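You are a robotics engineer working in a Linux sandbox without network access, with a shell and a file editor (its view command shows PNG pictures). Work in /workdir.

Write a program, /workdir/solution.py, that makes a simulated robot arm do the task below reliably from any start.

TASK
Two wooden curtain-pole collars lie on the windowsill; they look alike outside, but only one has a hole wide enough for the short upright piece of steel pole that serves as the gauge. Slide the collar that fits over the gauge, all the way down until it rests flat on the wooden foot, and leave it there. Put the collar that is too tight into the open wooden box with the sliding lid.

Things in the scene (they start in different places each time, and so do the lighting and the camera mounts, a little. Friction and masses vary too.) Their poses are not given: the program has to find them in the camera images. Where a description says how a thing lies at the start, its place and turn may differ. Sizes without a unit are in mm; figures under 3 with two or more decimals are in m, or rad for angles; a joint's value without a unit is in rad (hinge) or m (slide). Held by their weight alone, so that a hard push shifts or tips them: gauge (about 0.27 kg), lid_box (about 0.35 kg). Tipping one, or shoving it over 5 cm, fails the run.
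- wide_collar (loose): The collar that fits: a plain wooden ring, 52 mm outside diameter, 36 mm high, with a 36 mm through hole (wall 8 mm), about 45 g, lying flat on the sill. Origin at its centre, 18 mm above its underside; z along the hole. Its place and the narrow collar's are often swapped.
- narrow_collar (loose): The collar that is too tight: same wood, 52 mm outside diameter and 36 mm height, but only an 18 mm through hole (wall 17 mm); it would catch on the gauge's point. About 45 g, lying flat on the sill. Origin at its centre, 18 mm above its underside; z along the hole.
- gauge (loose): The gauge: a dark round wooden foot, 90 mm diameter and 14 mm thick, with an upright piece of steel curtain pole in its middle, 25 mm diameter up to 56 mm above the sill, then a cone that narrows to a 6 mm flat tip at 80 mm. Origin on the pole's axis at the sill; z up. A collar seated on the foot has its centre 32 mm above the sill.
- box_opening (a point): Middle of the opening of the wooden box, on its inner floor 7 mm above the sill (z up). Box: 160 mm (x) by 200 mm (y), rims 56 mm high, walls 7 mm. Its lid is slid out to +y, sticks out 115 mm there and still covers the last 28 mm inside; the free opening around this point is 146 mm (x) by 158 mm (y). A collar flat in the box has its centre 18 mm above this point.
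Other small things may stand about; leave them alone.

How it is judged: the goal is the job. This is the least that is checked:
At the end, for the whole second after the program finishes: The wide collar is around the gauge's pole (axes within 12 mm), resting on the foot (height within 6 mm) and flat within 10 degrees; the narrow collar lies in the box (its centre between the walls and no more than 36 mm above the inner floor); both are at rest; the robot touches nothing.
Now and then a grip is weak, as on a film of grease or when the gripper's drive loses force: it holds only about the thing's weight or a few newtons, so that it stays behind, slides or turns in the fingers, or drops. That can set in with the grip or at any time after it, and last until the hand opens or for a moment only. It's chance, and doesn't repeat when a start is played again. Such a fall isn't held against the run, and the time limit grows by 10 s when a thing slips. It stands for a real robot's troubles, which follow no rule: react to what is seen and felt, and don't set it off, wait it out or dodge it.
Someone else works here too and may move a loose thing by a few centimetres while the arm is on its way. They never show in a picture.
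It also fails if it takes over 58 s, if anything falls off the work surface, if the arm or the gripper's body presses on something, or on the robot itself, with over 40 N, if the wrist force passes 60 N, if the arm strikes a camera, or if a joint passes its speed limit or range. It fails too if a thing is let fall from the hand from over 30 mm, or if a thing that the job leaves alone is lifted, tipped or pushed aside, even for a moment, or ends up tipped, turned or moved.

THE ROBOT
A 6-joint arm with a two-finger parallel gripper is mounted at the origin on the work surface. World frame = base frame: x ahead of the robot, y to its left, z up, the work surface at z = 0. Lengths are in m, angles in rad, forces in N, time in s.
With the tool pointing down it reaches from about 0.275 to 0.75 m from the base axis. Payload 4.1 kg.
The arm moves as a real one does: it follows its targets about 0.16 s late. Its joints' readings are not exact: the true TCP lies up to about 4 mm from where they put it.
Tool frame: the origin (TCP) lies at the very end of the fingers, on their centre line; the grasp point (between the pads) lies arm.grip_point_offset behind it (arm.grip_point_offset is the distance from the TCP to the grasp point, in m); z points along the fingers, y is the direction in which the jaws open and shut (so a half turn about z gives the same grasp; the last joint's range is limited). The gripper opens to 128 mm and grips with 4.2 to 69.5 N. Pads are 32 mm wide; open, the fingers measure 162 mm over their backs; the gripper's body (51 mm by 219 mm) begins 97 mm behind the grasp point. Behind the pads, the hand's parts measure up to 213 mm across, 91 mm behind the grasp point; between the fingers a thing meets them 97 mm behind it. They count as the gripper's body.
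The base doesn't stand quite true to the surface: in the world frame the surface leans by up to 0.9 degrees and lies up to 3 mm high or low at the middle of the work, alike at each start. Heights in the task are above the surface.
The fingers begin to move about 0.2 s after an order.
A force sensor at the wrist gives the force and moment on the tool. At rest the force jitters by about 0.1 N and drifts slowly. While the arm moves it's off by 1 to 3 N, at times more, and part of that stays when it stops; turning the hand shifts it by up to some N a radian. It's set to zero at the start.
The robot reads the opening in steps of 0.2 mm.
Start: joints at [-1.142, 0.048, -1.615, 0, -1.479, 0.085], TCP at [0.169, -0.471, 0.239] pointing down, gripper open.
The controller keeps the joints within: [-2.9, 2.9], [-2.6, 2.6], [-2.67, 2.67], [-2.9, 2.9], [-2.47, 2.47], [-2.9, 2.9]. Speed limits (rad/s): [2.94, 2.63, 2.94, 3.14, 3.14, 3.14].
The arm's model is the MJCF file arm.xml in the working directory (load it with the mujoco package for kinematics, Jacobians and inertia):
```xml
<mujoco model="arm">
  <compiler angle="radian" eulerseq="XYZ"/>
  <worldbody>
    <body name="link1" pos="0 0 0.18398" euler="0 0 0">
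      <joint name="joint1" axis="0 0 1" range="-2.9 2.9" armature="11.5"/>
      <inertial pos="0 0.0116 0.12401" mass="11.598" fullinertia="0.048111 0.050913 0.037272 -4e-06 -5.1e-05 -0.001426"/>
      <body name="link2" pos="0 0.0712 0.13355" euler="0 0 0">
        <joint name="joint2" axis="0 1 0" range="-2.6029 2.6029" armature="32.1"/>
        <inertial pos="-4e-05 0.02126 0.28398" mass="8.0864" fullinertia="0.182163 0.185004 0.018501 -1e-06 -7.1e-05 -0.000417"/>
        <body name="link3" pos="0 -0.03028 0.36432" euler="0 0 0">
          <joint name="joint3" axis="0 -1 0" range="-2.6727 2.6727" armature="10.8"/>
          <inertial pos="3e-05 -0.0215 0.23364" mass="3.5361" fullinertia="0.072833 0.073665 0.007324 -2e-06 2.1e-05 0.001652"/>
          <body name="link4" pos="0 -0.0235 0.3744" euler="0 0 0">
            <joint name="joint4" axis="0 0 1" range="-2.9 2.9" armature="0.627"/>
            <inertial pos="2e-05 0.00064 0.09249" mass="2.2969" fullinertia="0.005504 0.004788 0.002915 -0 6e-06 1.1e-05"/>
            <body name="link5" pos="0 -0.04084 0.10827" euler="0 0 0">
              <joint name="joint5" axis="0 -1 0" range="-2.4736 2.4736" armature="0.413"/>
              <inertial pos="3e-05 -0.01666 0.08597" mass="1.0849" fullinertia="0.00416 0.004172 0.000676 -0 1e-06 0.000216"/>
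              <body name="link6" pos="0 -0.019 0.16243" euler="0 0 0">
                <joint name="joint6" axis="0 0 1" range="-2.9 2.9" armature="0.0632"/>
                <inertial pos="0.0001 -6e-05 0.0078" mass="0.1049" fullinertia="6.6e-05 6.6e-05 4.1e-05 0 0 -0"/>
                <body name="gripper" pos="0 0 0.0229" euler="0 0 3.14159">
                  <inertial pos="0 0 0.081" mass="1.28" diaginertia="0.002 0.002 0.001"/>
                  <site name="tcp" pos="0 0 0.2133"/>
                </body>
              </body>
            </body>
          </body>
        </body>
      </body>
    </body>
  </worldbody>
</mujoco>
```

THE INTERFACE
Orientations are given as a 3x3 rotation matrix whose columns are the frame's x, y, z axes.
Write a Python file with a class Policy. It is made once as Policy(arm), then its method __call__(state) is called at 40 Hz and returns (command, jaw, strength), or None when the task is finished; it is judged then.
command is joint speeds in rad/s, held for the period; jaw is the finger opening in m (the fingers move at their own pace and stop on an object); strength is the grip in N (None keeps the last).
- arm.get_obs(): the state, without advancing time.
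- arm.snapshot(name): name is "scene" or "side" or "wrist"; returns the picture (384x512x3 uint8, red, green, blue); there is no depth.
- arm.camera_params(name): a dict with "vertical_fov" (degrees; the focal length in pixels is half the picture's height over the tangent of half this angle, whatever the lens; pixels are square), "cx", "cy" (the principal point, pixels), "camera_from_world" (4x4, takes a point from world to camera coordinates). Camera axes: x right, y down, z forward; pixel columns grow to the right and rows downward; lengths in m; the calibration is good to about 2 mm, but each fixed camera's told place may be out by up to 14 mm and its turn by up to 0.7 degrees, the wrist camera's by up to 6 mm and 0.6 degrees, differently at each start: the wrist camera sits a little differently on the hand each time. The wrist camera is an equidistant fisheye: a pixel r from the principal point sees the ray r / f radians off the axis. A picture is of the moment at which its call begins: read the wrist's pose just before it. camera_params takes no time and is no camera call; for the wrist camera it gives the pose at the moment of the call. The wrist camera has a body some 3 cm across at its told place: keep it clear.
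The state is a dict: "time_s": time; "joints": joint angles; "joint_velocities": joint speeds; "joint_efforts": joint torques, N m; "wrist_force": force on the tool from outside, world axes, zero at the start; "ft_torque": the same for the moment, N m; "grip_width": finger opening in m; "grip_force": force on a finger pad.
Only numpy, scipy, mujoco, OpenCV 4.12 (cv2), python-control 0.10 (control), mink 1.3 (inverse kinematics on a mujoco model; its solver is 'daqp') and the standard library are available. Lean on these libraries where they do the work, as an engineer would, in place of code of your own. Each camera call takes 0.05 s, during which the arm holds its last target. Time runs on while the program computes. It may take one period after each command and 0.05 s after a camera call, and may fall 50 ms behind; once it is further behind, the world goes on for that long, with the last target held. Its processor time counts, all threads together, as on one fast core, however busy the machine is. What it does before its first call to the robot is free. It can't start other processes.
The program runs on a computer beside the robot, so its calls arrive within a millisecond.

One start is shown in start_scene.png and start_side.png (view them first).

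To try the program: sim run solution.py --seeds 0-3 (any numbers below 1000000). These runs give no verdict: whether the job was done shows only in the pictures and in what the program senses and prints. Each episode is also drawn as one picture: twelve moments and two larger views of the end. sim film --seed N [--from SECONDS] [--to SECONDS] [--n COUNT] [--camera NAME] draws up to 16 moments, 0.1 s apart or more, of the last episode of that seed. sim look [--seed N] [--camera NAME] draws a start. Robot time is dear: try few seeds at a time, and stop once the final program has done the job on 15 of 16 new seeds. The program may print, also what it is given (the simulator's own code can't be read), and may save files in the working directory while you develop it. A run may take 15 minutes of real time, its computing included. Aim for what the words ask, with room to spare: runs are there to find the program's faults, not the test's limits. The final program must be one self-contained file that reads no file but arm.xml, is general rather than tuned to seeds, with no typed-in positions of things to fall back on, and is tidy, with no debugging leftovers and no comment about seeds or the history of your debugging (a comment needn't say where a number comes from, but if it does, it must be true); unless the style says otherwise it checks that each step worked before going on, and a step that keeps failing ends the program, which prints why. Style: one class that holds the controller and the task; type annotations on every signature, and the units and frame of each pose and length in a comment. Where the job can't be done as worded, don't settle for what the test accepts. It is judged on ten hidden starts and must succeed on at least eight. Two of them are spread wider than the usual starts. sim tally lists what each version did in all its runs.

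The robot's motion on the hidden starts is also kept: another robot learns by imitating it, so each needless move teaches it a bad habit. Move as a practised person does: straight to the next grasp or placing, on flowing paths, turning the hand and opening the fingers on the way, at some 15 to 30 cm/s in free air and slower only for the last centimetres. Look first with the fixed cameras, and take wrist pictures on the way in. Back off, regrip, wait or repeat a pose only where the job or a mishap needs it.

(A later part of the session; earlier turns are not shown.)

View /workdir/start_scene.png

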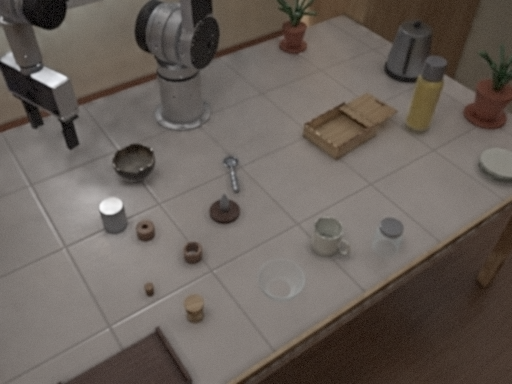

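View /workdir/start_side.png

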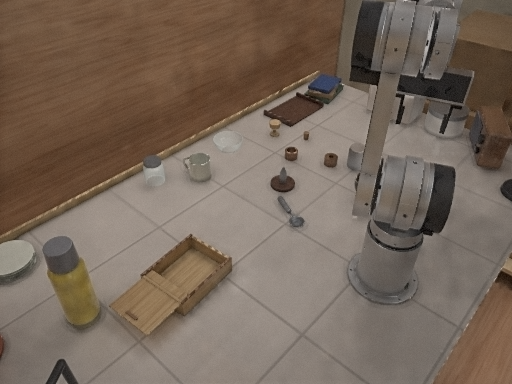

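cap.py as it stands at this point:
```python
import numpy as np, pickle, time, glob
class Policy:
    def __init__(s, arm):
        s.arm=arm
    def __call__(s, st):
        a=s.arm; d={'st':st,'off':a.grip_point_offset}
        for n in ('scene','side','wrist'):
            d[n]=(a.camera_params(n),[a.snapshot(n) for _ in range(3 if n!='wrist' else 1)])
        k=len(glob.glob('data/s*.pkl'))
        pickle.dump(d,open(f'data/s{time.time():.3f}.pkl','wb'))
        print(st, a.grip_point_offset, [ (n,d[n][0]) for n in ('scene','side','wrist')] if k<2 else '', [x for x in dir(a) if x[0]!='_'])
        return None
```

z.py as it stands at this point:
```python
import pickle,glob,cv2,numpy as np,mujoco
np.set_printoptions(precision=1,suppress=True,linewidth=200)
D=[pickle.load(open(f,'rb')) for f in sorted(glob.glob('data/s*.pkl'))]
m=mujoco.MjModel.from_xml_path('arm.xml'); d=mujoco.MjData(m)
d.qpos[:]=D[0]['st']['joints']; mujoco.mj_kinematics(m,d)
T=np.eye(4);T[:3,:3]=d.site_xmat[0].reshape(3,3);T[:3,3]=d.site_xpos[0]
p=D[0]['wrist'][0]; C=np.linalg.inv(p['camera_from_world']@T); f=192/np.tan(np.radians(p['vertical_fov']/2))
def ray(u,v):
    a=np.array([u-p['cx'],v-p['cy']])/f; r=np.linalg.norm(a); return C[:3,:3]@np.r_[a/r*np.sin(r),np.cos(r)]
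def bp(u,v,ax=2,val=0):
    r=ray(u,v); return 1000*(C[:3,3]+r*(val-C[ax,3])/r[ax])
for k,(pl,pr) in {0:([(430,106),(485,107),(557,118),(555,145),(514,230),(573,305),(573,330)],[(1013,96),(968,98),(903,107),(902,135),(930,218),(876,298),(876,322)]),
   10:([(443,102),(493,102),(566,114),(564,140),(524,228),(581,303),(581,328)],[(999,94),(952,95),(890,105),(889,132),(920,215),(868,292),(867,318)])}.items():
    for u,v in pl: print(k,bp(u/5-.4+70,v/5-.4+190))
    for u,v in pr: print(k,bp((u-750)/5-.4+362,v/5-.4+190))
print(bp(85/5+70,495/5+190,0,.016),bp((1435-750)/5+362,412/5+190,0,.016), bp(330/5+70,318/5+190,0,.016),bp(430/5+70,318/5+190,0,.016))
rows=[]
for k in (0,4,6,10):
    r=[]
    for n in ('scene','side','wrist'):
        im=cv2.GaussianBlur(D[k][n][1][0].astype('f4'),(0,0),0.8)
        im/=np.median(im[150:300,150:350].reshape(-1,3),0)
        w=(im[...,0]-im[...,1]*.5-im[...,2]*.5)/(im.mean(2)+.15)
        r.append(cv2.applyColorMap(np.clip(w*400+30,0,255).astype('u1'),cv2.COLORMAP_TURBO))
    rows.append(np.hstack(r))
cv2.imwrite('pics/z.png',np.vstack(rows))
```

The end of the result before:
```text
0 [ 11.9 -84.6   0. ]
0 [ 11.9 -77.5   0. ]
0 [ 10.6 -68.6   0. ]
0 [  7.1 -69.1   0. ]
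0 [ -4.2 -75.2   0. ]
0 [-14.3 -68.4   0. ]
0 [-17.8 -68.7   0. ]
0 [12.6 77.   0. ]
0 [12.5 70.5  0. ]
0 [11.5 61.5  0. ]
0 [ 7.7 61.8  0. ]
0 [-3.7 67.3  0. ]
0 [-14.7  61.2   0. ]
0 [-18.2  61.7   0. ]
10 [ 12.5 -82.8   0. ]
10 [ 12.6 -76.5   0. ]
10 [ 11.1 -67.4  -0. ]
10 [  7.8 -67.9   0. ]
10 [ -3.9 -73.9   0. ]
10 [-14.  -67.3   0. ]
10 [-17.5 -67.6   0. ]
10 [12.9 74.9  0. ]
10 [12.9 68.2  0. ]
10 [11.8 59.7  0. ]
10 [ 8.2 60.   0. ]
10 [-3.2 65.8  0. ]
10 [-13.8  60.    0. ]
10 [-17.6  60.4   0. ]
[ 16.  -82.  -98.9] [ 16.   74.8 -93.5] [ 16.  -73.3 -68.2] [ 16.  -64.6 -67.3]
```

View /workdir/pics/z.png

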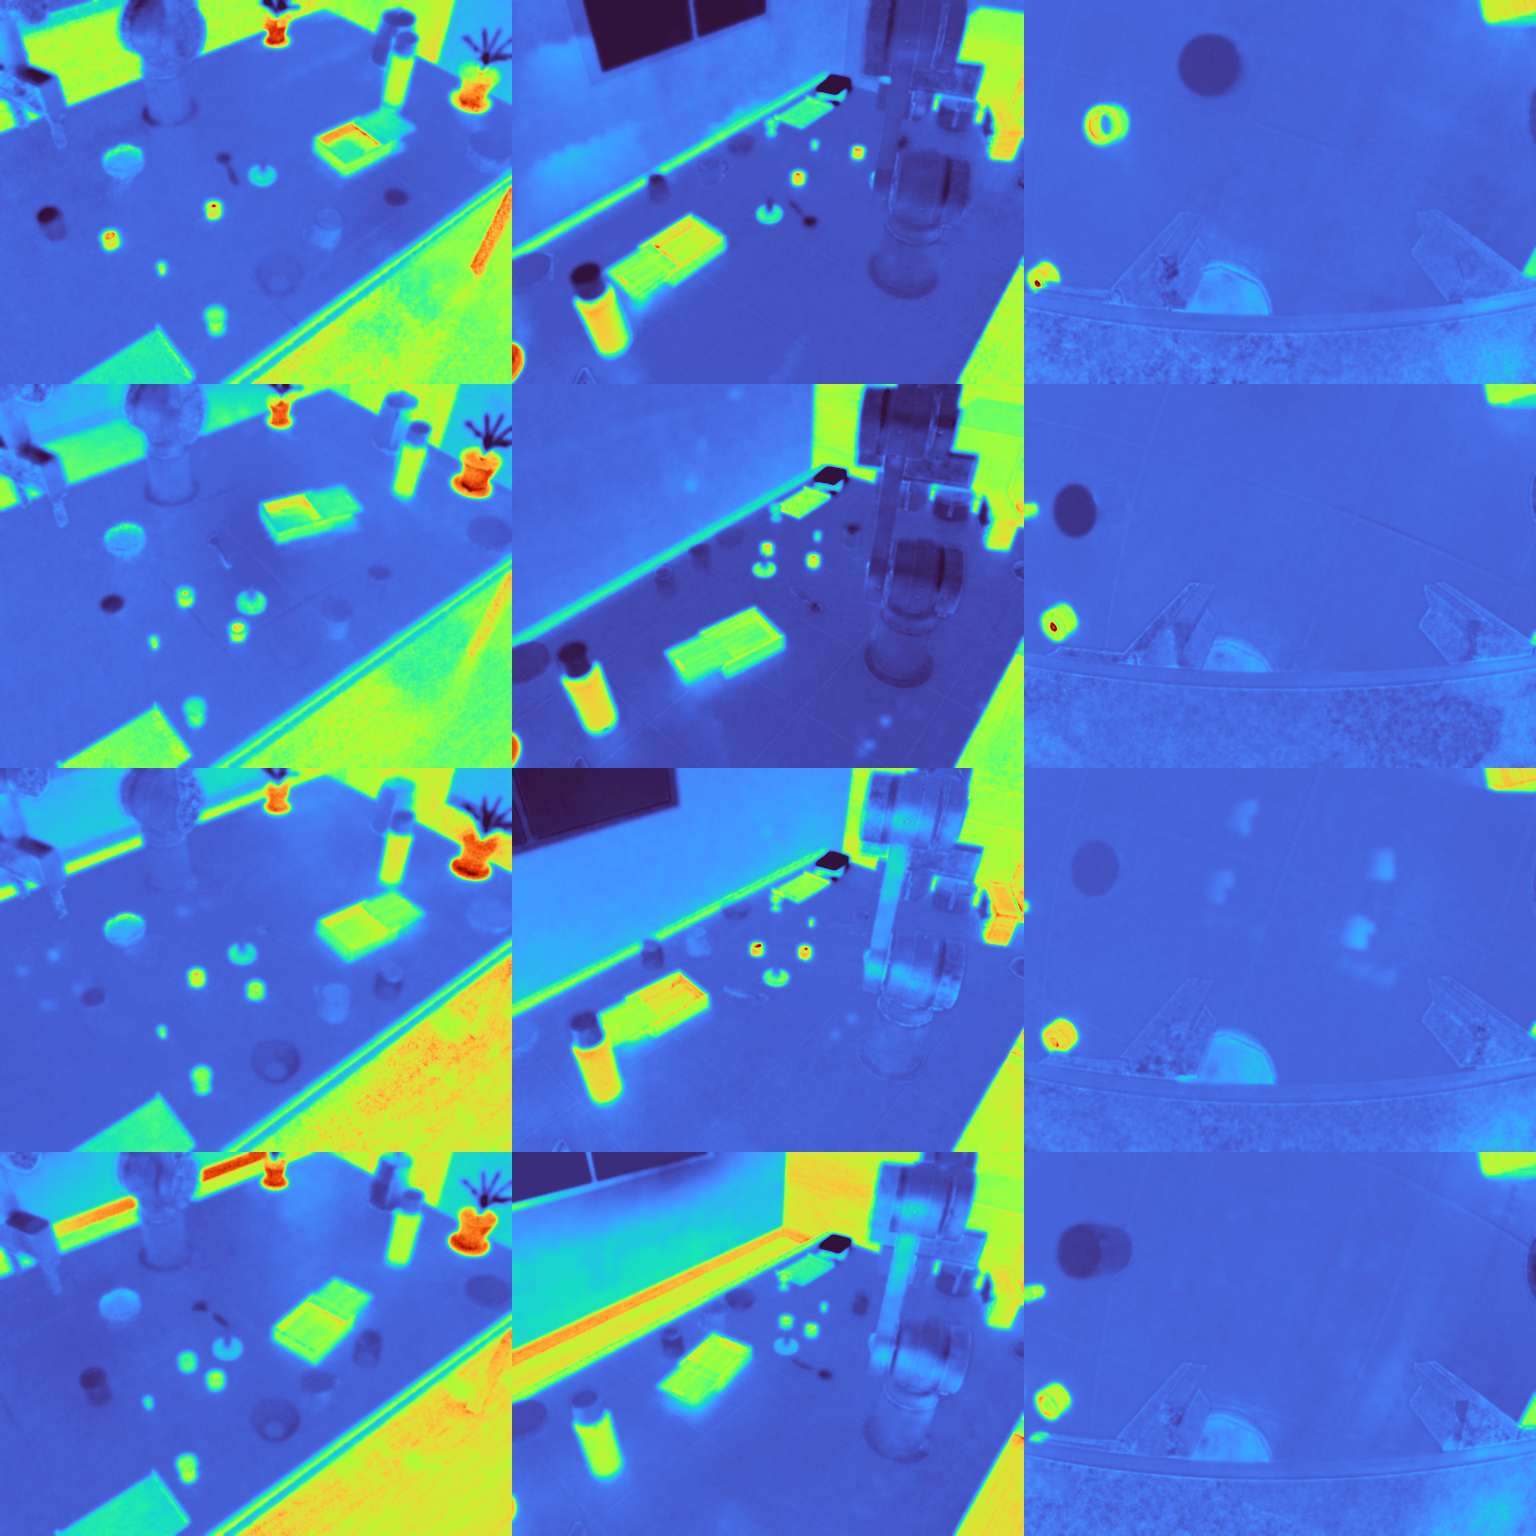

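```bash
cd /workdir; cat > solution.py <<'E'
"""Slide the wide collar onto the gauge and put the narrow collar into the box.

Lengths are in m, angles in rad, forces in N, times in s. Poses are 4x4 matrices
in the world (base) frame unless a comment names another frame.
"""
from types import SimpleNamespace
from typing import Any, Generator, Optional, Sequence

import cv2
import mink
import mujoco
import numpy as np
from scipy.optimize import least_squares
from scipy.spatial.transform import Rotation

DT = 0.025
COLLAR_RADIUS, COLLAR_HEIGHT = 0.026, 0.036
FOOT_RADIUS, FOOT_HEIGHT, POLE_HEIGHT = 0.045, 0.014, 0.080
BOX_FLOOR, BOX_RIM = 0.007, 0.056
REACH = (0.25, 0.80)


class Policy:
    def __init__(self, arm: Any) -> None:
        cv2.setNumThreads(1)
        self.arm = arm
        model = mujoco.MjModel.from_xml_path("arm.xml")
        self.sensed = mink.Configuration(model)
        self.target = mink.Configuration(model)
        self.tcp_task = mink.FrameTask("tcp", "site", position_cost=1.0, orientation_cost=0.3)
        self.ik_limits = [mink.ConfigurationLimit(model, min_distance_from_limits=0.05)]
        body = [(-0.08, -0.086), (0.08, -0.086), (0.08, 0.114), (-0.08, 0.114)]
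        lid = [(-0.075, 0.114), (0.075, 0.114), (0.075, 0.229), (-0.075, 0.229)]
        box = np.vstack([self._prism(body, 0.0, BOX_RIM, 6), self._prism(lid, 0.047, 0.053, 4)])
        covered = (np.abs(box[:, 0, 1] - 0.114) < 1e-6) & (np.abs(box[:, 0, 0]) < 0.079)
        self.shapes = {
            "collar": self._cylinder(COLLAR_RADIUS, -COLLAR_HEIGHT / 2, COLLAR_HEIGHT / 2),
            "gauge": self._cylinder(FOOT_RADIUS, 0.0, FOOT_HEIGHT),
            "box": box[~covered],
        }
        self.mount = np.eye(4)

    @staticmethod
    def _pose(position: Sequence[float], turn: Sequence[float] = (0.0, 0.0, 0.0)) -> np.ndarray:
        pose = np.eye(4)
        pose[:3, :3], pose[:3, 3] = Rotation.from_rotvec(turn).as_matrix(), position
        return pose

    @staticmethod
    def _prism(corners, low, high, count):
        a = np.c_[np.array(corners), np.zeros(len(corners))]
        along = np.roll(a, -1, axis=0) - a
        tangent = along / np.linalg.norm(along, axis=1, keepdims=True)
        up = np.array([0.0, 0.0, 1.0])
        wall = np.cross(tangent, up)
        edges = []
        for i in range(len(a)):
            for share in (np.arange(count) + 0.5) / count:
                edges.append([a[i] + share * along[i] + low * up, tangent[i], wall[i], -up])
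                edges.append([a[i] + share * along[i] + high * up, tangent[i], wall[i], up])
            for z in np.arange(low + 0.009, high - 0.005, 0.009):
                edges.append([a[i] + z * up, up, wall[i], wall[i - 1]])
        return np.array(edges)

    def _cylinder(self, radius, low, high):
        angles = np.arange(40) * np.pi / 20
        return self._prism(radius / np.cos(np.pi / 40) * np.c_[np.cos(angles), np.sin(angles)], low, high, 1)

    def _fk(self, joints):
        self.sensed.update(joints)
        return self.sensed.get_transform_frame_to_world("tcp", "site").as_matrix()

    def _view(self, picture, params, pose, fisheye):
        rgb = picture.astype(np.float32)
        some = rgb[4::8, 4::8].reshape(-1, 3)
        grey = some[(np.ptp(some, axis=1) < 0.2 * some[:, 1]) & (some[:, 1] > 60)]
        rgb = cv2.transform(rgb, np.diag(1 / np.median(grey if len(grey) else some + 1, axis=0)))
        red, green, blue = cv2.split(rgb)
        wood = cv2.blur(red - (green + blue) / 2, (3, 3)) / (cv2.blur(green, (3, 3)) + 0.15)
        return SimpleNamespace(pose=pose, fisheye=fisheye, rgb=rgb, pale=2 * blue - red, wood=wood,
                               clear=np.ones_like(red), centre=np.array([params["cx"], params["cy"]]),
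                               focal=len(picture) / 2 / np.tan(np.radians(params["vertical_fov"]) / 2))

    @staticmethod
    def _project(view, points):
        local = ((points - view.pose[:3, 3]) @ view.pose[:3, :3]).astype(np.float32)
        if view.fisheye:
            off_axis = np.hypot(local[..., 0], local[..., 1]) + 1e-9
            scale = np.arctan2(off_axis, local[..., 2]) / off_axis
        else:
            scale = 1 / np.maximum(local[..., 2], 1e-3)
        return (local[..., :2] * (view.focal * scale)[..., None] + view.centre).astype(np.float32)

    @staticmethod
    def _sample(image, pixels):
        return cv2.remap(image, pixels, None, cv2.INTER_LINEAR)

    @staticmethod
    def _outline(view, shape, pose):
        point, tangent, first, second = (shape @ pose[:3, :3].T).transpose(1, 0, 2)
        point = point + pose[:3, 3]
        ray = point - view.pose[:3, 3]
        seen = (ray * first).sum(1) * (ray * second).sum(1) <= 0
        out = np.cross(tangent[seen], ray[seen])
        out *= (np.sign((out * (first + second)[seen]).sum(1)) / np.linalg.norm(out, axis=1))[:, None]
        return point[seen], out

    def _match(self, view, shape, pose, shifts, margin, wooden=True):
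        point, out = self._outline(view, shape, pose)
        inner = self._project(view, shifts[:, None] + (point - margin * out))
        outer = self._project(view, shifts[:, None] + (point + margin * out))
        clear = self._sample(view.clear, inner) * self._sample(view.clear, outer)
        sill = self._sample(view.pale, outer)
        contrast = np.clip((sill - self._sample(view.pale, inner)) / np.maximum(0.8 * sill, 0.3), 0, 1)
        if wooden:
            contrast *= np.clip(self._sample(view.wood, inner) / 0.07, 0, 1)
        return (contrast * clear).sum(1) / np.maximum(clear.sum(1), 0.4 * len(point))

    @staticmethod
    def _grid(radius, step):
        ticks = np.arange(-round(radius / step), round(radius / step) + 1) * step
        return np.stack(np.meshgrid(ticks, ticks, [0.0]), -1).reshape(-1, 3)

    def _fit(self, view, shape, guess, spread, spans):
        pose, moved, support = guess.copy(), np.zeros(6), 0.0
        spread = np.maximum(spread, 1e-6)
        for span in spans:
            point, out = self._outline(view, shape, pose)
            pixel = np.linalg.norm(point - view.pose[:3, 3], axis=1) / view.focal
            steps = np.arange(-span - 1.5, span + 1.6, 0.5)
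            pixels = self._project(view, point[:, None] + steps[:, None] * (pixel[:, None] * out)[:, None])
            profile = self._sample(view.pale, pixels)
            rise = profile[:, 4:] - profile[:, :-4]
            peak = rise[:, 1:-1].argmax(1) + 1
            before, top, after = (rise[np.arange(len(peak)), peak + k] for k in (-1, 0, 1))
            offset = steps[peak + 2] + 0.25 * (after - before) / np.maximum(2 * top - before - after, 1e-6)
            clear = self._sample(view.clear, pixels).min(1) > 0.99
            good = clear & (top > 0.1) & (top >= np.maximum(before, after))
            if good.sum() < 10:
                return guess, 0.0
            slope = (np.c_[out, np.cross(point - pose[:3, 3], out)] / pixel[:, None])[good] * spread
            weight, step = np.ones(len(slope)), np.zeros(6)
            for scale in (span, span / 2, 1.0, 0.7):
                step = np.linalg.lstsq(np.vstack([slope * weight[:, None], np.eye(6)]),
                                       np.r_[offset[good] * weight, -moved], rcond=None)[0]
                miss = slope @ step - offset[good]
                weight = 1 / np.hypot(1, miss / scale)
            moved += step
            pose[:3, 3] += (step * spread)[:3]
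            pose[:3, :3] = Rotation.from_rotvec((step * spread)[3:]).as_matrix() @ pose[:3, :3]
            support = (np.abs(miss) < 1.2).sum() / clear.sum()
            self.dbg = (point[good], out[good], miss, offset[good], pixel[good])
        return pose, support

    @staticmethod
    def _fingers(opening):
        # tool frame
        lines = [((0.0145, 0.0015, 0), (0.0145, 0.0075, 0), (1, 0, 0), 4),
                 ((0.0157, 0.0100, 0), (0.0157, 0.0145, 0), (1, 0, 0), 3),
                 ((0.0157, 0.0155, -0.003), (0.0157, 0.0155, -0.080), (0, 1, 0), 10),
                 ((0.0095, 0.0008, 0), (0.002, 0.0049, 0), (0, -1, 0), 4),
                 ((-0.002, 0.0049, 0), (-0.0095, 0.0008, 0), (0, -1, 0), 4),
                 ((-0.0145, 0, -0.003), (-0.0145, 0, -0.040), (0, -1, 0), 6)]
        edges = np.array([[point + [0, opening / 2, 0], np.subtract(end, start), out, (0, 0, 0)]
                          for start, end, out, count in lines for point in np.linspace(start, end, count)])
        return np.vstack([edges, edges * [1, -1, 1]])

    def _candidates(self, view, kind, turns, step, margin):
        found = []
        for tile in self._grid(0.8, 0.2):
            shifts = self._grid(0.1, step)
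            spots = tile + shifts
            reach = np.hypot(spots[:, 0], spots[:, 1])
            spots = spots[(reach > REACH[0]) & (reach < REACH[1]) & (spots[:, 0] > 0)]
            if not len(spots):
                continue
            spots = spots[self._sample(view.blob, self._project(view, spots[None] + [0, 0, COLLAR_HEIGHT / 2]))[0] > 0.06]
            if not len(spots):
                continue
            for turn in turns:
                pose = turn.copy()
                pose[:3, 3] += tile
                score = self._match(view, self.shapes[kind], pose, spots - tile, margin)
                for _ in range(3):
                    best = score.argmax()
                    if score[best] > 0.4:
                        hit = turn.copy(); hit[:3, 3] += spots[best]
                        found.append((score[best], hit))
                    score[np.linalg.norm(spots - spots[best], axis=1) < 0.045] = 0
        peaks = []
        for score, pose in sorted(found, key=lambda f: -f[0]):
            if all(np.linalg.norm(pose[:3, 3] - other[:3, 3]) > 0.045 for _, other in peaks):
                peaks.append((score, pose))
        return peaks
E
cat > t1.py <<'E'
import pickle,glob,cv2,numpy as np,time
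from solution import *
np.set_printoptions(precision=1,suppress=True,linewidth=200)
D=[pickle.load(open(f,'rb')) for f in sorted(glob.glob('data/s*.pkl'))]
P=Policy(None)
M=[];C=[];ims=[]
for d in D:
    p=d['wrist'][0]; T=P._fk(d['st']['joints']); mount=np.linalg.inv(p['camera_from_world']@T)
    v=P._view(d['wrist'][1][0],p,mount,True)
    sh=P._fingers(d['st']['grip_width']); sh[:,0]-=mount[:3,3]; g=P._pose(mount[:3,3])
    s=P._grid(.01,.001); sc=P._match(v,sh,g,s,.002,False); g[:3,3]+=s[sc.argmax()]
    po,sup=P._fit(v,sh,g,np.array([.004]*3+[.006]*3),(6,3,2))
    true=P._pose(mount[:3,3])@np.linalg.inv(po)@mount
    c=np.r_[(true-mount)[:3,3]*1e3,np.degrees(Rotation.from_matrix(true[:3,:3]@mount[:3,:3].T).as_rotvec())*10]
    C.append(c);print(sc.max(),sup,c)
    if len(P.dbg[2])==62:M.append(P.dbg[2]*P.dbg[4]*1e3)
print(np.mean(C,0),np.std(C,0)); print(len(M),np.mean(M,0).reshape(2,-1),np.std(M,0).reshape(2,-1),sep='\n')
for d in D:
  for n in('scene','side'):
    p=d[n][0]; v=P._view(d[n][1][0],p,np.linalg.inv(p['camera_from_world']),False); v.blob=cv2.blur(v.wood,(9,9))
    im=d[n][1][0][:,:,::-1].copy(); o=n
    for kind,turns,step,mg,sp in(('collar',[P._pose([0,0,.018])],.005,.006,[.01,.01,0,0,0,0]),('gauge',[np.eye(4)],.005,.006,[.01,.01,0,0,0,0]),('box',[P._pose([0,0,0],[0,0,a]) for a in np.arange(24)*np.pi/12],.02,.016,[.02,.02,0,0,0,.2])):
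        t=time.process_time(); c=P._candidates(v,kind,turns,step,mg); t=time.process_time()-t
        o+=f' |{kind} {t*1e3:.0f}ms'
        for i,(s,po) in enumerate(c[:3 if kind=='collar' else 2]):
            po,sup=P._fit(v,P.shapes[kind],po,np.array(sp),(7,4,2) if kind=='box' else (2,2))
            o+=f' {s:.2f}/{sup:.2f}({po[0,3]*1e3:.0f},{po[1,3]*1e3:.0f})'
            if i<(2 if kind=='collar' else 1):
                for u in P._project(v,P._outline(v,P.shapes[kind],po)[0]): im[int(u[1]+.5),int(u[0]+.5)]=(0,255,0)
    print(o); ims.append(cv2.resize(im[80:330,80:440],None,fx=2,fy=2))
cv2.imwrite('pics/z.png',np.vstack([np.hstack(ims[2*i:2*i+2]) for i in (0,7,9)]))
E
OMP_NUM_THREADS=1 python3 t1.py
```

View /workdir/pics/z.png

```text
0.6305099 0.9516129032258065 [0.2 4.5 2.3 0.2 6.4 2.3]
0.71769834 0.9354838709677419 [ 2.4 -0.4  0.6  3.2  5.4 -2.5]
0.6871536 0.967741935483871 [ 1.  -1.2  2.6 -0.7  7.   3.6]
0.7121352 0.9516129032258065 [-2.6  0.2  3.4  0.1  7.2  1.2]
0.7545016 0.9354838709677419 [-6.1 -0.8 -1.1  2.5  5.3 -1.2]
0.7208282 1.0 [-3.6  0.5 -3.6  0.6  7.2  3.5]
0.60671324 0.9193548387096774 [-1.8 -1.3  5.3  0.7  6.6  1.6]
0.69502985 0.967741935483871 [-2.3  2.1  2.6  1.   8.   3.2]
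0.6823112 0.967741935483871 [-0.8  2.4  2.2  3.4  7.1 -3. ]
0.60266125 0.9516129032258065 [-1.8 -1.9  2.8  2.4  4.  -0.1]
0.7129356 0.967741935483871 [ 1.3  3.9 -1.7 -0.6  5.9  1.7]
0.7372209 0.9193548387096774 [ 2.5 -1.5 -0.1  2.5  5.5 -1.5]
[-1.   0.5  1.3  1.3  6.3  0.8] [2.5 2.1 2.4 1.4 1.1 2.2]
5
[[ 0.1  0.1  0.1  0.   0.  -0.1 -0.1  0.2  0.1  0.1 -0.  -0.1 -0.1 -0.2 -0.2 -0.2 -0.3 -0.2 -0.1 -0.2 -0.1  0.1  0.   0.1  0.  -0.1 -0.1 -0.  -0.1 -0.2 -0.2]
 [ 0.1  0.1  0.   0.   0.1  0.2  0.1  0.4  0.3  0.2  0.1 -0.  -0.1 -0.2 -0.4 -0.5 -0.6  0.1  0.2  0.2  0.3 -0.2 -0.1 -0.2 -0.2 -0.1  0.1 -0.1 -0.1 -0.2 -0.2]]
[[0.1 0.1 0.1 0.1 0.1 0.1 0.1 0.1 0.1 0.1 0.1 0.  0.1 0.1 0.  0.1 0.1 0.1 0.1 0.  0.1 0.  0.  0.1 0.1 0.1 0.1 0.1 0.1 0.  0. ]
 [0.  0.1 0.1 0.1 0.1 0.1 0.1 0.1 0.1 0.1 0.1 0.1 0.1 0.1 0.  0.1 0.1 0.4 0.7 0.8 0.8 0.2 0.1 0.1 0.2 0.1 0.1 0.3 0.1 0.1 0.1]]
scene |collar 23ms 0.91/0.78(426,-445) 0.83/1.00(508,-162) 0.63/0.48(496,399) |gauge 21ms 0.69/0.93(472,45) 0.64/0.52(490,407) |box 70ms 0.68/0.68(562,332) 0.53/0.40(565,369)
side |collar 23ms 0.89/1.00(412,-450) 0.87/1.00(491,-162) 0.56/0.30(440,669) |gauge 21ms 0.84/0.93(453,49) 0.53/0.60(442,659) |box 61ms 0.71/0.62(532,321) 0.63/0.55(539,466)
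scene |collar 23ms 0.90/0.96(536,-278) 0.81/0.98(357,-351) 0.54/0.54(548,-29) |gauge 22ms 0.74/0.93(528,-33) 0.45/0.43(360,366) |box 69ms 0.76/0.95(429,284) 0.49/0.23(458,408)
side |collar 26ms 0.95/0.98(560,-278) 0.90/0.98(384,-353) 0.60/0.54(553,-13) |gauge 24ms 0.86/0.90(554,-34) 0.54/0.52(1,-786) |box 68ms 0.71/0.80(445,291) 0.62/0.55(477,421)
scene |collar 23ms 0.73/0.76(507,-297) 0.69/1.00(347,-182) 0.45/0.52(507,-124) |gauge 21ms 0.68/0.93(488,-132) |box 64ms 0.69/0.95(585,244) 0.52/0.38(571,349)
side |collar 30ms 0.90/0.78(509,-282) 0.87/0.93(359,-178) 0.64/0.57(473,-118) |gauge 28ms 0.89/0.93(492,-126) 0.53/0.45(658,188) |box 96ms 0.75/0.57(573,250) 0.60/0.57(556,361)
scene |collar 22ms 0.78/0.80(428,-148) 0.74/1.00(547,-259) 0.54/0.54(537,-89) |gauge 21ms 0.74/0.95(518,-93) 0.48/0.43(124,-242) |box 65ms 0.64/0.78(550,298) 0.50/0.38(564,418)
side |collar 25ms 0.92/0.91(433,-159) 0.91/0.98(560,-279) 0.63/0.52(616,233) |gauge 23ms 0.90/0.93(526,-103) 0.51/0.43(618,234) |box 72ms 0.70/0.88(542,316) 0.58/0.70(559,446)
scene |collar 24ms 0.82/0.54(659,-198) 0.73/1.00(467,-247) 0.66/0.63(607,-97) |gauge 22ms 0.81/0.93(588,-101) 0.61/0.48(302,231) |box 68ms 0.64/0.75(387,213) 0.50/0.45(427,335)
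side |collar 23ms 0.83/1.00(478,-235) 0.79/0.91(664,-183) 0.62/0.54(576,-83) |gauge 21ms 0.89/0.93(596,-88) 0.44/0.52(473,-258) |box 64ms 0.64/0.75(387,238) 0.49/0.57(416,366)
scene |collar 22ms 0.69/0.85(585,-278) 0.67/1.00(494,-150) 0.44/0.46(407,447) |gauge 20ms 0.58/0.93(527,68) 0.40/0.36(396,411) |box 58ms 0.68/0.85(466,330) 0.52/0.35(493,443)
side |collar 25ms 0.82/1.00(594,-261) 0.73/0.96(506,-138) 0.51/0.52(534,96) |gauge 23ms 0.74/0.90(536,76) 0.45/0.29(532,272) |box 74ms 0.75/0.70(468,342) 0.68/0.57(490,470)
scene |collar 24ms 0.81/1.00(469,-198) 0.77/0.85(613,-93) 0.53/0.43(124,-291) |gauge 22ms 0.64/0.95(461,-28) 0.52/0.45(116,-244) |box 73ms 0.58/0.80(616,293) 0.49/0.47(379,699)
side |collar 22ms 0.94/0.91(624,-99) 0.93/0.96(480,-206) 0.61/0.57(451,-28) |gauge 21ms 0.87/0.93(472,-32) 0.64/0.52(510,614) |box 65ms 0.69/0.65(621,302) 0.48/0.55(631,419)
scene |collar 22ms 0.69/0.85(589,-239) 0.69/1.00(501,-113) 0.55/0.54(637,101) |gauge 20ms 0.77/0.93(640,120) |box 61ms 0.68/0.90(533,260) 0.50/0.35(509,359)
side |collar 25ms 0.79/0.96(612,-241) 0.73/0.91(522,-118) 0.66/0.63(633,120) |gauge 23ms 0.64/0.64(652,123) 0.48/0.45(522,181) |box 73ms 0.74/0.85(537,268) 0.64/0.60(508,388)
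scene |collar 24ms 0.65/0.74(526,-307) 0.63/0.96(426,-333) 0.49/0.57(491,-74) |gauge 21ms 0.67/0.93(472,-78) |box 61ms 0.56/0.70(592,132) 0.44/0.40(604,250)
side |collar 27ms 0.81/0.93(502,-326) 0.73/1.00(401,-354) 0.55/0.61(420,-83) |gauge 24ms 0.81/0.93(441,-87) 0.59/0.50(505,623) |box 75ms 0.68/0.72(551,138) 0.56/0.68(557,276)
scene |collar 23ms 0.82/0.98(401,-374) 0.81/0.72(514,-120) 0.59/0.52(534,16) |gauge 21ms 0.77/0.93(515,14) 0.51/0.36(109,-224) |box 68ms 0.73/0.85(571,332) 0.62/0.40(542,425)
side |collar 30ms 0.78/0.83(508,-87) 0.72/0.89(404,-340) 0.56/0.52(490,45) |gauge 27ms 0.71/0.93(509,41) 0.48/0.26(639,305) |box 91ms 0.71/0.55(552,362) 0.56/0.38(506,492)
scene |collar 23ms 0.67/0.91(489,-210) 0.65/1.00(593,-186) |gauge 20ms 0.42/0.36(547,202) |box 63ms 0.69/0.93(622,144) 0.54/0.40(600,249)
side |collar 24ms 0.75/1.00(477,-198) 0.65/0.96(580,-173) 0.42/0.48(561,73) |gauge 22ms 0.40/0.36(684,99) |box 72ms 0.68/0.75(597,162) 0.61/0.47(575,266)
scene |collar 26ms 0.93/0.85(365,-276) 0.87/1.00(554,-390) 0.48/0.30(508,565) |gauge 24ms 0.58/0.95(485,-56) 0.55/0.52(488,574) |box 76ms 0.76/0.93(518,195) 0.55/0.28(540,314)
side |collar 30ms 0.86/0.85(404,-269) 0.81/0.87(597,-386) 0.52/0.50(9,-797) |gauge 28ms 0.67/0.50(547,564) 0.58/0.93(520,-45) |box 79ms 0.71/0.78(544,219) 0.59/0.55(565,351)
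```

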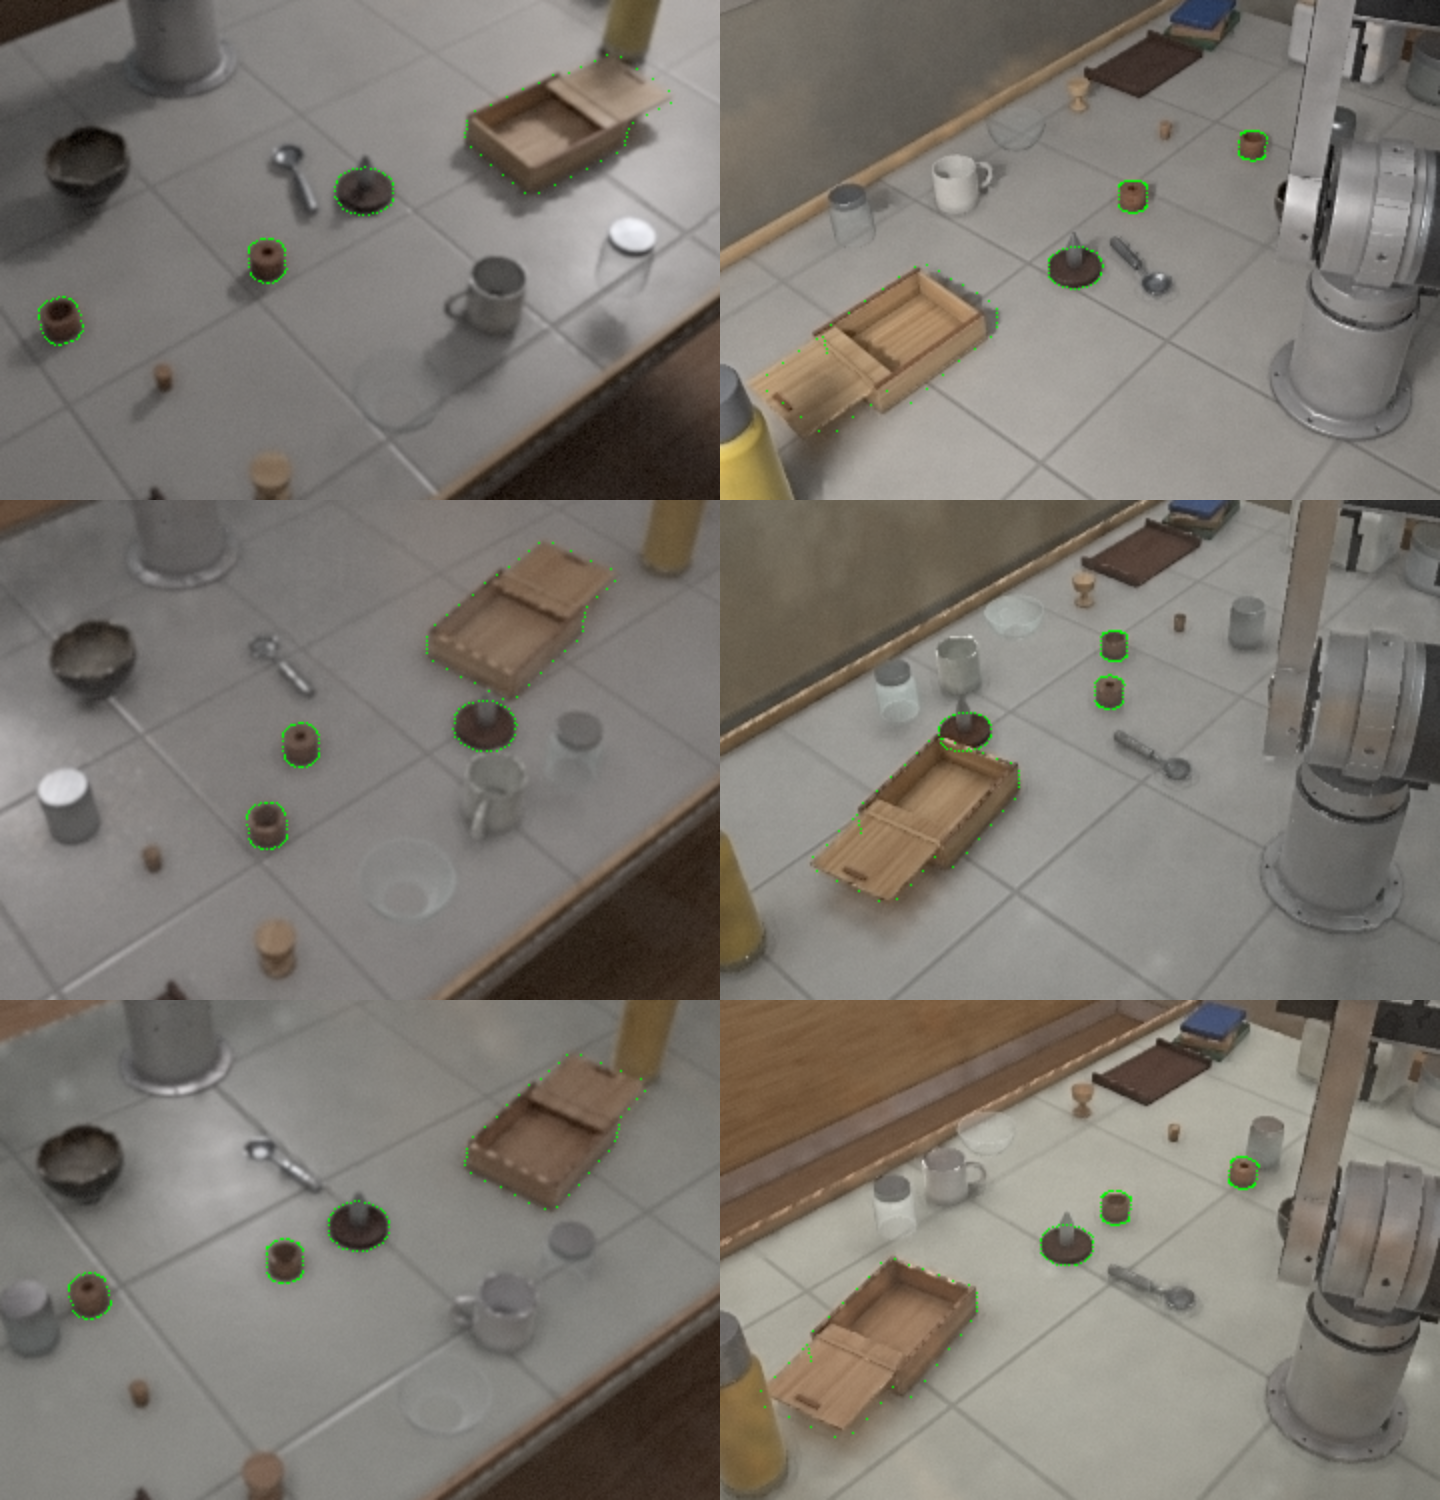

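```bash
cd /workdir; cat > t2.py <<'E'
import pickle,glob,cv2,numpy as np,time
from solution import *
np.set_printoptions(precision=2,suppress=True,linewidth=200)
D=[pickle.load(open(f,'rb')) for f in sorted(glob.glob('data/s*.pkl'))]
P=Policy(None)
def fingers(opening,a,b,c):
        lines = [((0.0145, 0.0015, 0), (0.0145, 0.0075, 0), (1, 0, 0), 4),
                 ((0.0157, 0.0100, 0), (0.0157, 0.0145, 0), (1, 0, 0), 3),
                 ((0.0157, b, -0.003), (0.0157, a, -0.080), (0, 1, 0), 10),
                 ((0.0095, 0.0008, 0), (0.002, 0.0049, 0), (0, -1, 0), 4),
                 ((-0.002, 0.0049, 0), (-0.0095, 0.0008, 0), (0, -1, 0), 4),
                 ((-0.0145, c, -0.003), (-0.0145, c, -0.040), (0, -1, 0), 6)]
        edges = np.array([[point + [0, opening / 2, 0], np.subtract(end, start), out, (0, 0, 0)]
                          for start, end, out, count in lines for point in np.linspace(start, end, count)])
        return np.vstack([edges, edges * [1, -1, 1]])
for abc in((.0155,.0155,0),(.0165,.0152,0),(.017,.0152,0),(.0175,.0152,-.0001),(.018,.0152,-.0001)):
  M=[];C=[]
  for d in D:
    p=d['wrist'][0]; T=P._fk(d['st']['joints']); mount=np.linalg.inv(p['camera_from_world']@T)
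    v=P._view(d['wrist'][1][0],p,mount,True)
    sh=fingers(d['st']['grip_width'],*abc); sh[:,0]-=mount[:3,3]; g=P._pose(mount[:3,3])
    s=P._grid(.01,.001); sc=P._match(v,sh,g,s,.002,False); g[:3,3]+=s[sc.argmax()]
    po,sup=P._fit(v,sh,g,np.array([.004]*3+[.006]*3),(6,3,2))
    true=P._pose(mount[:3,3])@np.linalg.inv(po)@mount
    c=np.r_[(true-mount)[:3,3]*1e3,np.degrees(Rotation.from_matrix(true[:3,:3]@mount[:3,:3].T).as_rotvec())]
    C.append(c)
    if len(P.dbg[2])==62:M.append(P.dbg[2]*P.dbg[4]*1e3)
  print(abc,np.mean(C,0),np.std(C,0)); print(np.median(M,0).reshape(2,-1).mean(0))
E
python3 t2.py
```

```text
(0.0155, 0.0155, 0) [-0.98  0.55  1.26  0.13  0.63  0.08] [2.47 2.09 2.41 0.14 0.11 0.22]
[ 0.11  0.08  0.07  0.03  0.07  0.07  0.02  0.29  0.24  0.07  0.04 -0.03 -0.08 -0.18 -0.32 -0.36 -0.45 -0.21 -0.17 -0.26 -0.25 -0.04 -0.01 -0.02 -0.03 -0.14  0.04 -0.04 -0.12 -0.17 -0.23]
(0.0165, 0.0152, 0) [-0.03  0.27  1.61  0.06  0.35  0.06] [2.48 2.12 2.42 0.16 0.12 0.22]
[ 0.09  0.08  0.06  0.01  0.05  0.06  0.01  0.1   0.08 -0.    0.02 -0.01 -0.04 -0.04 -0.13 -0.1  -0.14 -0.22 -0.15 -0.26 -0.24 -0.02  0.02  0.02  0.01 -0.11  0.1   0.02 -0.03 -0.06 -0.09]
(0.017, 0.0152, 0) [0.57 0.06 1.78 0.02 0.18 0.05] [2.48 2.12 2.4  0.16 0.12 0.22]
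[ 0.05  0.07  0.06 -0.01  0.02 -0.02 -0.04  0.03 -0.02 -0.04 -0.02 -0.04 -0.04 -0.06 -0.09 -0.11 -0.07 -0.18 -0.24 -0.27 -0.25  0.05  0.07  0.04  0.02 -0.07  0.13 -0.06  0.03  0.08  0.  ]
(0.0175, 0.0152, -0.0001) [ 1.18 -0.15  2.05 -0.03 -0.    0.04] [2.48 2.13 2.4  0.16 0.12 0.22]
[ 0.03  0.06  0.03 -0.05  0.01 -0.03 -0.06  0.02 -0.03 -0.02  0.01 -0.04  0.01  0.   -0.04 -0.01 -0.02 -0.17 -0.23 -0.26 -0.24  0.07  0.08  0.07  0.03  0.    0.2   0.08  0.16  0.19  0.17]
(0.018, 0.0152, -0.0001) [ 1.76 -0.36  2.24 -0.08 -0.17  0.03] [2.5  2.15 2.41 0.16 0.12 0.22]
[ 0.01  0.01  0.01 -0.07 -0.01 -0.03 -0.1  -0.03 -0.05 -0.02  0.01 -0.01  0.03  0.01  0.02  0.07  0.05 -0.14 -0.22 -0.25 -0.23  0.1   0.09  0.08  0.05  0.03  0.22  0.13  0.22  0.29  0.24]
```

```bash
cd /workdir; python3 - <<'E'
s=open('solution.py').read()
s=s.replace("((0.0157, 0.0155, -0.003), (0.0157, 0.0155, -0.080)","((0.0157, 0.0152, -0.003), (0.0157, 0.0172, -0.080)")
s=s.replace("/ 0.07, 0, 1)","/ 0.045, 0, 1)").replace("[0] > 0.06]","[0] > 0.035]")
s+='''
    def __call__(self, state):
        self.state = state
        if not hasattr(self, "script"):
            self.script = self._job()
            self.target.update(state["joints"])
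            tcp = self._fk(state["joints"])
            self.position, self.velocity = tcp[:3, 3].copy(), np.zeros(3)
            self.angles, self.spin = np.array([np.arctan2(tcp[1, 0], tcp[0, 0]), 0.0]), np.zeros(2)
            self.jaw, self.ticks = 0.128, 1
        try:
            next(self.script)
        except StopIteration:
            return None
        self.state = state
        before = self.target.q
        pose = self._pose(self.position)
        pose[:3, :3] = Rotation.from_euler("ZYX", [*self.angles, np.pi]).as_matrix()
        self.tcp_task.set_target(mink.SE3.from_matrix(pose))
        for _ in range(2):
            self.target.integrate_inplace(mink.solve_ik(self.target, [self.tcp_task], DT, "daqp", 1e-6, limits=self.ik_limits), DT)
        speeds = (self.target.q - before) / DT
        speeds /= max(1.0, np.abs(speeds).max() / 2.5)
        self.target.update(before + speeds * DT)
        return speeds, self.jaw, 20.0

    @staticmethod
    def _pace(gap, top, brake):
        size = np.linalg.norm(gap) + 1e-9
        return gap / size * min(top, np.sqrt((brake / 10) ** 2 + 2 * brake * size) - brake / 10)

    def _step(self, goal, angles, sink=0.25):
        for _ in range(self.ticks):
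            gap = goal - self.position
            free = 1.0 if np.hypot(*gap[:2]) < 0.012 else np.clip((self.position[2] - 0.08) / 0.03, 0, 1)
            wanted = np.r_[self._pace(gap[:2], 0.28 * free, 0.5), self._pace(gap[2:], sink if gap[2] < 0 else 0.25, 0.4 if gap[2] < 0 else 0.7)]
            wanted /= max(1.0, np.linalg.norm(wanted) / 0.28)
            change = wanted - self.velocity
            self.velocity += change / max(1.0, np.linalg.norm(change) / (1.0 * DT))
            self.position += self.velocity * DT
            self.spin += np.clip(self._pace(angles - self.angles, 1.2 * free, 3.0) - self.spin, -5 * DT, 5 * DT)
            self.angles += self.spin * DT
        self.ticks = 1
        yield

    def _wrist_view(self):
        self.state = self.arm.get_obs()
        hand = self._fk(self.state["joints"])
        params = self.arm.camera_params("wrist")
        view = self._view(self.arm.snapshot("wrist"), params, self.mount, True)
        half = self.state["grip_width"] / 2
        for side in (-1, 1):
            corners = np.array([[x, side * (half + y), z] for x in (-0.017, 0.0175) for y in (-0.002, 0.018) for z in (0.001, -0.05, -0.1)])
            cv2.fillConvexPoly(view.clear, cv2.convexHull(self._project(view, corners).astype(np.int32)), 0.0)
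        edge = self._project(view, np.linspace([0.018, -0.15, -0.1], [0.018, 0.15, -0.1], 9))
        cv2.fillPoly(view.clear, [np.vstack([edge, [[600, 500], [-100, 500]]]).astype(np.int32)], 0.0)
        view.pose, view.hand = hand @ self.mount, hand
        return view

    def _calibrate(self):
        params = self.arm.camera_params("wrist")
        told = np.linalg.inv(params["camera_from_world"] @ self._fk(self.state["joints"]))
        view = self._view(self.arm.snapshot("wrist"), params, told, True)
        fingers, lens = self._fingers(self.state["grip_width"]), self._pose(told[:3, 3])
        fingers[:, 0] -= told[:3, 3]
        shifts = self._grid(0.01, 0.001)
        guess = self._pose(told[:3, 3] + shifts[self._match(view, fingers, lens, shifts, 0.002, False).argmax()])
        seen, support = self._fit(view, fingers, guess, np.array([0.004] * 3 + [0.005] * 3), (6, 3, 2))
        self.mount = lens @ np.linalg.inv(seen) @ told if support > 0.6 else told

    def _survey(self):
        out = {"collar": [], "gauge": [], "box": []}
        for n in ("scene", "side"):
            p = self.arm.camera_params(n)
            v = self._view(self.arm.snapshot(n), p, np.linalg.inv(p["camera_from_world"]), False)
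            v.blob = cv2.blur(v.wood, (9, 9))
            for kind,turns,step,mg,sp in(('collar',[self._pose([0,0,.018])],.005,.006,[.01,.01,0,0,0,0]),('gauge',[np.eye(4)],.005,.006,[.01,.01,0,0,0,0]),('box',[self._pose([0,0,0],[0,0,a]) for a in np.arange(24)*np.pi/12],.02,.016,[.02,.02,0,0,0,.2])):
                c = []
                for s, po in self._candidates(v, kind, turns, step, mg)[:4]:
                    po, sup = self._fit(v, self.shapes[kind], po, np.array(sp), (7,4,2) if kind=='box' else (2,2))
                    a = np.arange(16) * np.pi / 8
                    ring = np.array([po[:3, 3] + np.c_[r * np.cos(a), r * np.sin(a), 0 * a + .018] for r in (.0135, .022)])
                    g = self._sample(v.rgb, self._project(v, ring))[..., 0]
                    c.append((s * sup, po, np.abs(np.log(g[0] / g[1].mean())).mean()))
                c.sort(key=lambda x: -x[0])
                out[kind].append(sorted(c[:2], key=lambda x: -x[2]) if kind == "collar" else c[:1])
        print([[round(float(x[2]),2) for x in c] for c in out["collar"]])
        self.things = {"wide": out["collar"][1][0][1], "narrow": out["collar"][1][1][1], "gauge": out["gauge"][0][0][1], "box": out["box"][0][0][1]}

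    def _track(self, view, name):
        shape = self.shapes.get(name, self.shapes["collar"])
        pose = self.things[name].copy()
        if name != "box":
            shifts = self._grid(0.06, 0.005)
            score = self._match(view, shape, pose, shifts, 0.005)
            pose[:3, 3] += shifts[score.argmax()]
        else:
            score = np.ones(1)
        pose, support = self._fit(view, shape, pose, np.array([.02, .02, .003, 0, 0, .1 * (name == "box")]), (20, 8, 3) if name == "box" else (6, 2))
        print(f"{self.state['time_s']:.2f} {name} {score.max():.2f} {support:.2f}", (pose[:3, 3] * 1e3).round(1), (view.hand[:3, 3] * 1e3).round())
        if score.max() > 0.5 and support > 0.6:
            self.things[name] = pose

    def _approach(self, name, above, over, held):
        last, base = -1.0, None
        while True:
            goal = self.things[name][:3, 3] + [0, 0, above]
            miss = np.hypot(*(goal - self.position)[:2])
            angles = np.array([np.arctan2(goal[1], goal[0]), 0.0])
            left = self.position[2] - goal[2]
            if miss < 0.002 and left < 0.001:
                return
            if held and left < 0.025:
                base = self.state["wrist_force"][2] if base is None else base
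                if self.state["wrist_force"][2] - base > 4:
                    self.velocity[:] = 0
                    self.position[2] = self._fk(self.state["joints"])[2, 3]
                    return
            goal[2] = np.interp(miss, [0.003, 0.012, 0.06, 0.25], [goal[2], over, 0.135, 0.16])
            look = self.state["time_s"] - last > 0.3 and miss < 0.25 and self.position[2] > 0.06
            self.ticks += look
            yield from self._step(goal, angles, 0.025 + 4 * max(0, left - 0.012) if held else 0.25)
            if look:
                view = self._wrist_view()
                self._track(view, name)
                last = self.state["time_s"]
                self.ticks = 2

    def _wait(self, t):
        for _ in range(round(t / DT)):
            yield from self._step(self.position.copy(), self.angles.copy())

    def _job(self):
        self._calibrate()
        self._survey()
        for name, place, above, over in (("wide", "gauge", 0.014 + 0.008 - 0.006, 0.11), ("narrow", "box", 0.007 + 0.008 - 0.006, 0.095)):
            self.jaw = 0.072
            yield from self._approach(name, -0.010, 0.095, False)
            self.jaw = 0.03
            yield from self._wait(0.6)
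            self._wrist_view()
            yield from self._approach(place, above, over, True)
            self.jaw = 0.072
            yield from self._wait(0.5)
            self._wrist_view()
            goal = self.position + [0, 0, 0.1]
            while self.position[2] < goal[2] - 0.02:
                yield from self._step(goal, self.angles.copy())
            self._wrist_view()
        yield from self._wait(0.3)
'''
open('solution.py','w').write(s)
E
cat > devlog.py <<'E'

import pickle as _pk, time as _tm
_Base = Policy
class _Arm:
    def __init__(s, arm, log): s.a=arm; s.log=log; s.grip_point_offset=arm.grip_point_offset
    def get_obs(s): return s.a.get_obs()
    def camera_params(s,n): return s.a.camera_params(n)
    def snapshot(s,n):
        st=s.a.get_obs(); p=s.a.camera_params(n); im=s.a.snapshot(n)
        s.log['pics'].append(dict(n=n,st=st,p=p,im=im,things={k:v.copy() for k,v in getattr(s.pol,'things',{}).items()})); return im
class Policy(_Base):
    def __init__(s, arm):
        s.log={'pics':[],'ticks':[]}; a=_Arm(arm,s.log); a.pol=s; _Base.__init__(s,a)
    def __call__(s, st):
        try: r=_Base.__call__(s,st)
        except Exception:
            import traceback; print(traceback.format_exc()); r=None
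        s.log['ticks'].append(dict(st=st,r=r,ref=s.position.copy(),q=s.target.q.copy()))
        if r is None or (st['time_s']>56 and not s.log.get('saved')):
            s.log['saved']=1; s.log['mount']=s.mount; f=f'data/r{_tm.time():.2f}.pkl'; _pk.dump(s.log,open(f,'wb')); print(f)
        return r
E
cat solution.py devlog.py > dev.py; sim run dev.py --seeds 1-2
```

```text
seed 1: ran (17.32 s, 0.22 s of it while the program computed)
  peaks (forces smoothed over 0.04 s; joint_speed as a share of its limit): {'wrist_N': 46.91, 'joint_speed': 0.25}
  printed:
    [[0.63, 0.03], [0.21, 0.02]]
    0.39 wide 0.85 0.98 [ 420.4 -441.6   15.1] [ 168. -470.  238.]
    0.74 wide 0.79 0.91 [ 420.6 -441.7   13.7] [ 193. -469.  223.]
    1.07 wide 0.71 0.91 [ 418.9 -443.3   14.8] [ 269. -459.  178.]
    1.39 wide 0.69 0.91 [ 417.1 -444.2   15.6] [ 351. -450.  149.]
    1.72 wide 0.72 0.87 [ 416.2 -445.    17.9] [ 401. -446.  120.]
    4.72 gauge 0.59 0.88 [458.5  50.3  -5.4] [ 441. -234.  162.]
    5.07 gauge 0.58 0.95 [459.5  49.   -6.6] [ 450. -137.  158.]
    5.42 gauge 0.59 0.93 [460.8  47.1  -6.1] [456. -40. 147.]
    5.74 gauge 0.49 0.61 [461.8  46.   -6. ] [461.  21. 132.]
    6.09 gauge 0.74 0.48 [407.   25.5 -10. ] [464.  45.  93.]
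    8.12 narrow 0.75 0.96 [ 502.6 -168.    17. ] [464.  48.  92.]
    8.44 narrow 0.78 0.98 [ 501.4 -169.3   13.3] [464.  24. 126.]
    8.79 narrow 0.67 0.83 [ 499.7 -166.3   12.7] [483. -66. 145.]
    9.14 narrow 0.69 0.78 [ 498.4 -164.1   12.9] [ 495. -137.  128.]
    9.47 narrow 0.73 0.78 [ 498.1 -163.2   13.2] [ 501. -162.   89.]
    12.29 box 1.00 0.84 [549.9 332.1  -0.8] [528.  51. 162.]
    12.64 box 1.00 0.43 [544.5 353.7 -11.9] [538. 148. 158.]
    12.97 box 1.00 0.35 [545.7 348.2 -11.6] [544. 238. 147.]
    13.29 box 1.00 0.32 [542.1 326.8 -16.7] [549. 302. 130.]
    13.64 box 1.00 0.42 [544.1 335.7 -11.1] [552. 330.  88.]
    data/r1799213284.40.pkl
seed 2: ran (18.05 s, 0.28 s of it while the program computed)
  peaks (forces smoothed over 0.04 s; joint_speed as a share of its limit): {'wrist_N': 30.88, 'joint_speed': 0.24}; upsets: ['wide_collar was moved 19 mm at 1.7 s']
  printed:
    [[0.38, 0.15], [0.65, 0.13]]
    1.32 wide 0.93 1.00 [ 540.5 -289.5   15. ] [ 309. -400.  168.]
    1.65 wide 0.87 0.98 [ 539.9 -291.8   16.2] [ 390. -361.  156.]
    1.98 wide 0.82 0.72 [ 556.4 -302.    16.8] [ 469. -324.  143.]
    2.33 wide 0.86 1.00 [ 555.7 -303.1   16.6] [ 529. -305.  125.]
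    4.60 gauge 0.90 1.00 [ 5.30e+02 -4.83e+01 -3.00e-01] [ 557. -299.  106.]
    4.92 gauge 0.73 0.90 [529.8 -47.7  -5.2] [ 552. -233.  152.]
    5.28 gauge 0.82 0.91 [531.8 -49.6  -5.7] [ 540. -136.  146.]
    5.62 gauge 0.67 0.74 [532.6 -51.   -5.6] [535. -73. 130.]
    5.97 gauge 0.72 0.82 [532.9 -51.7  -4.9] [535. -53.  85.]
    8.38 narrow 0.63 0.00 [ 359.  -372.7   18. ] [511. -99. 144.]
    8.70 narrow 0.95 0.98 [ 357.9 -374.5   16.3] [ 471. -179.  156.]
    9.03 narrow 0.91 0.91 [ 358.2 -371.9   15. ] [ 427. -259.  148.]
    9.38 narrow 0.86 0.89 [ 359.4 -368.6   16.4] [ 383. -331.  136.]
    9.70 narrow 0.85 0.89 [ 360.5 -367.3   17.8] [ 365. -363.  105.]
    13.15 box 1.00 0.86 [430.8 269.5  -2.4] [401.   4. 162.]
    13.50 box 1.00 0.85 [431.5 270.3  -4.5] [412. 101. 157.]
    13.82 box 1.00 0.68 [435.2 278.9  -3.9] [422. 188. 145.]
    14.15 box 1.00 0.65 [435.7 274.6 -10. ] [432. 249. 129.]
    data/r1799213290.12.pkl
seed 1 drawn, picture: /workdir/pics/film_14_1.png
seed 2 drawn, picture: /workdir/pics/film_14_2.png
2 run
```

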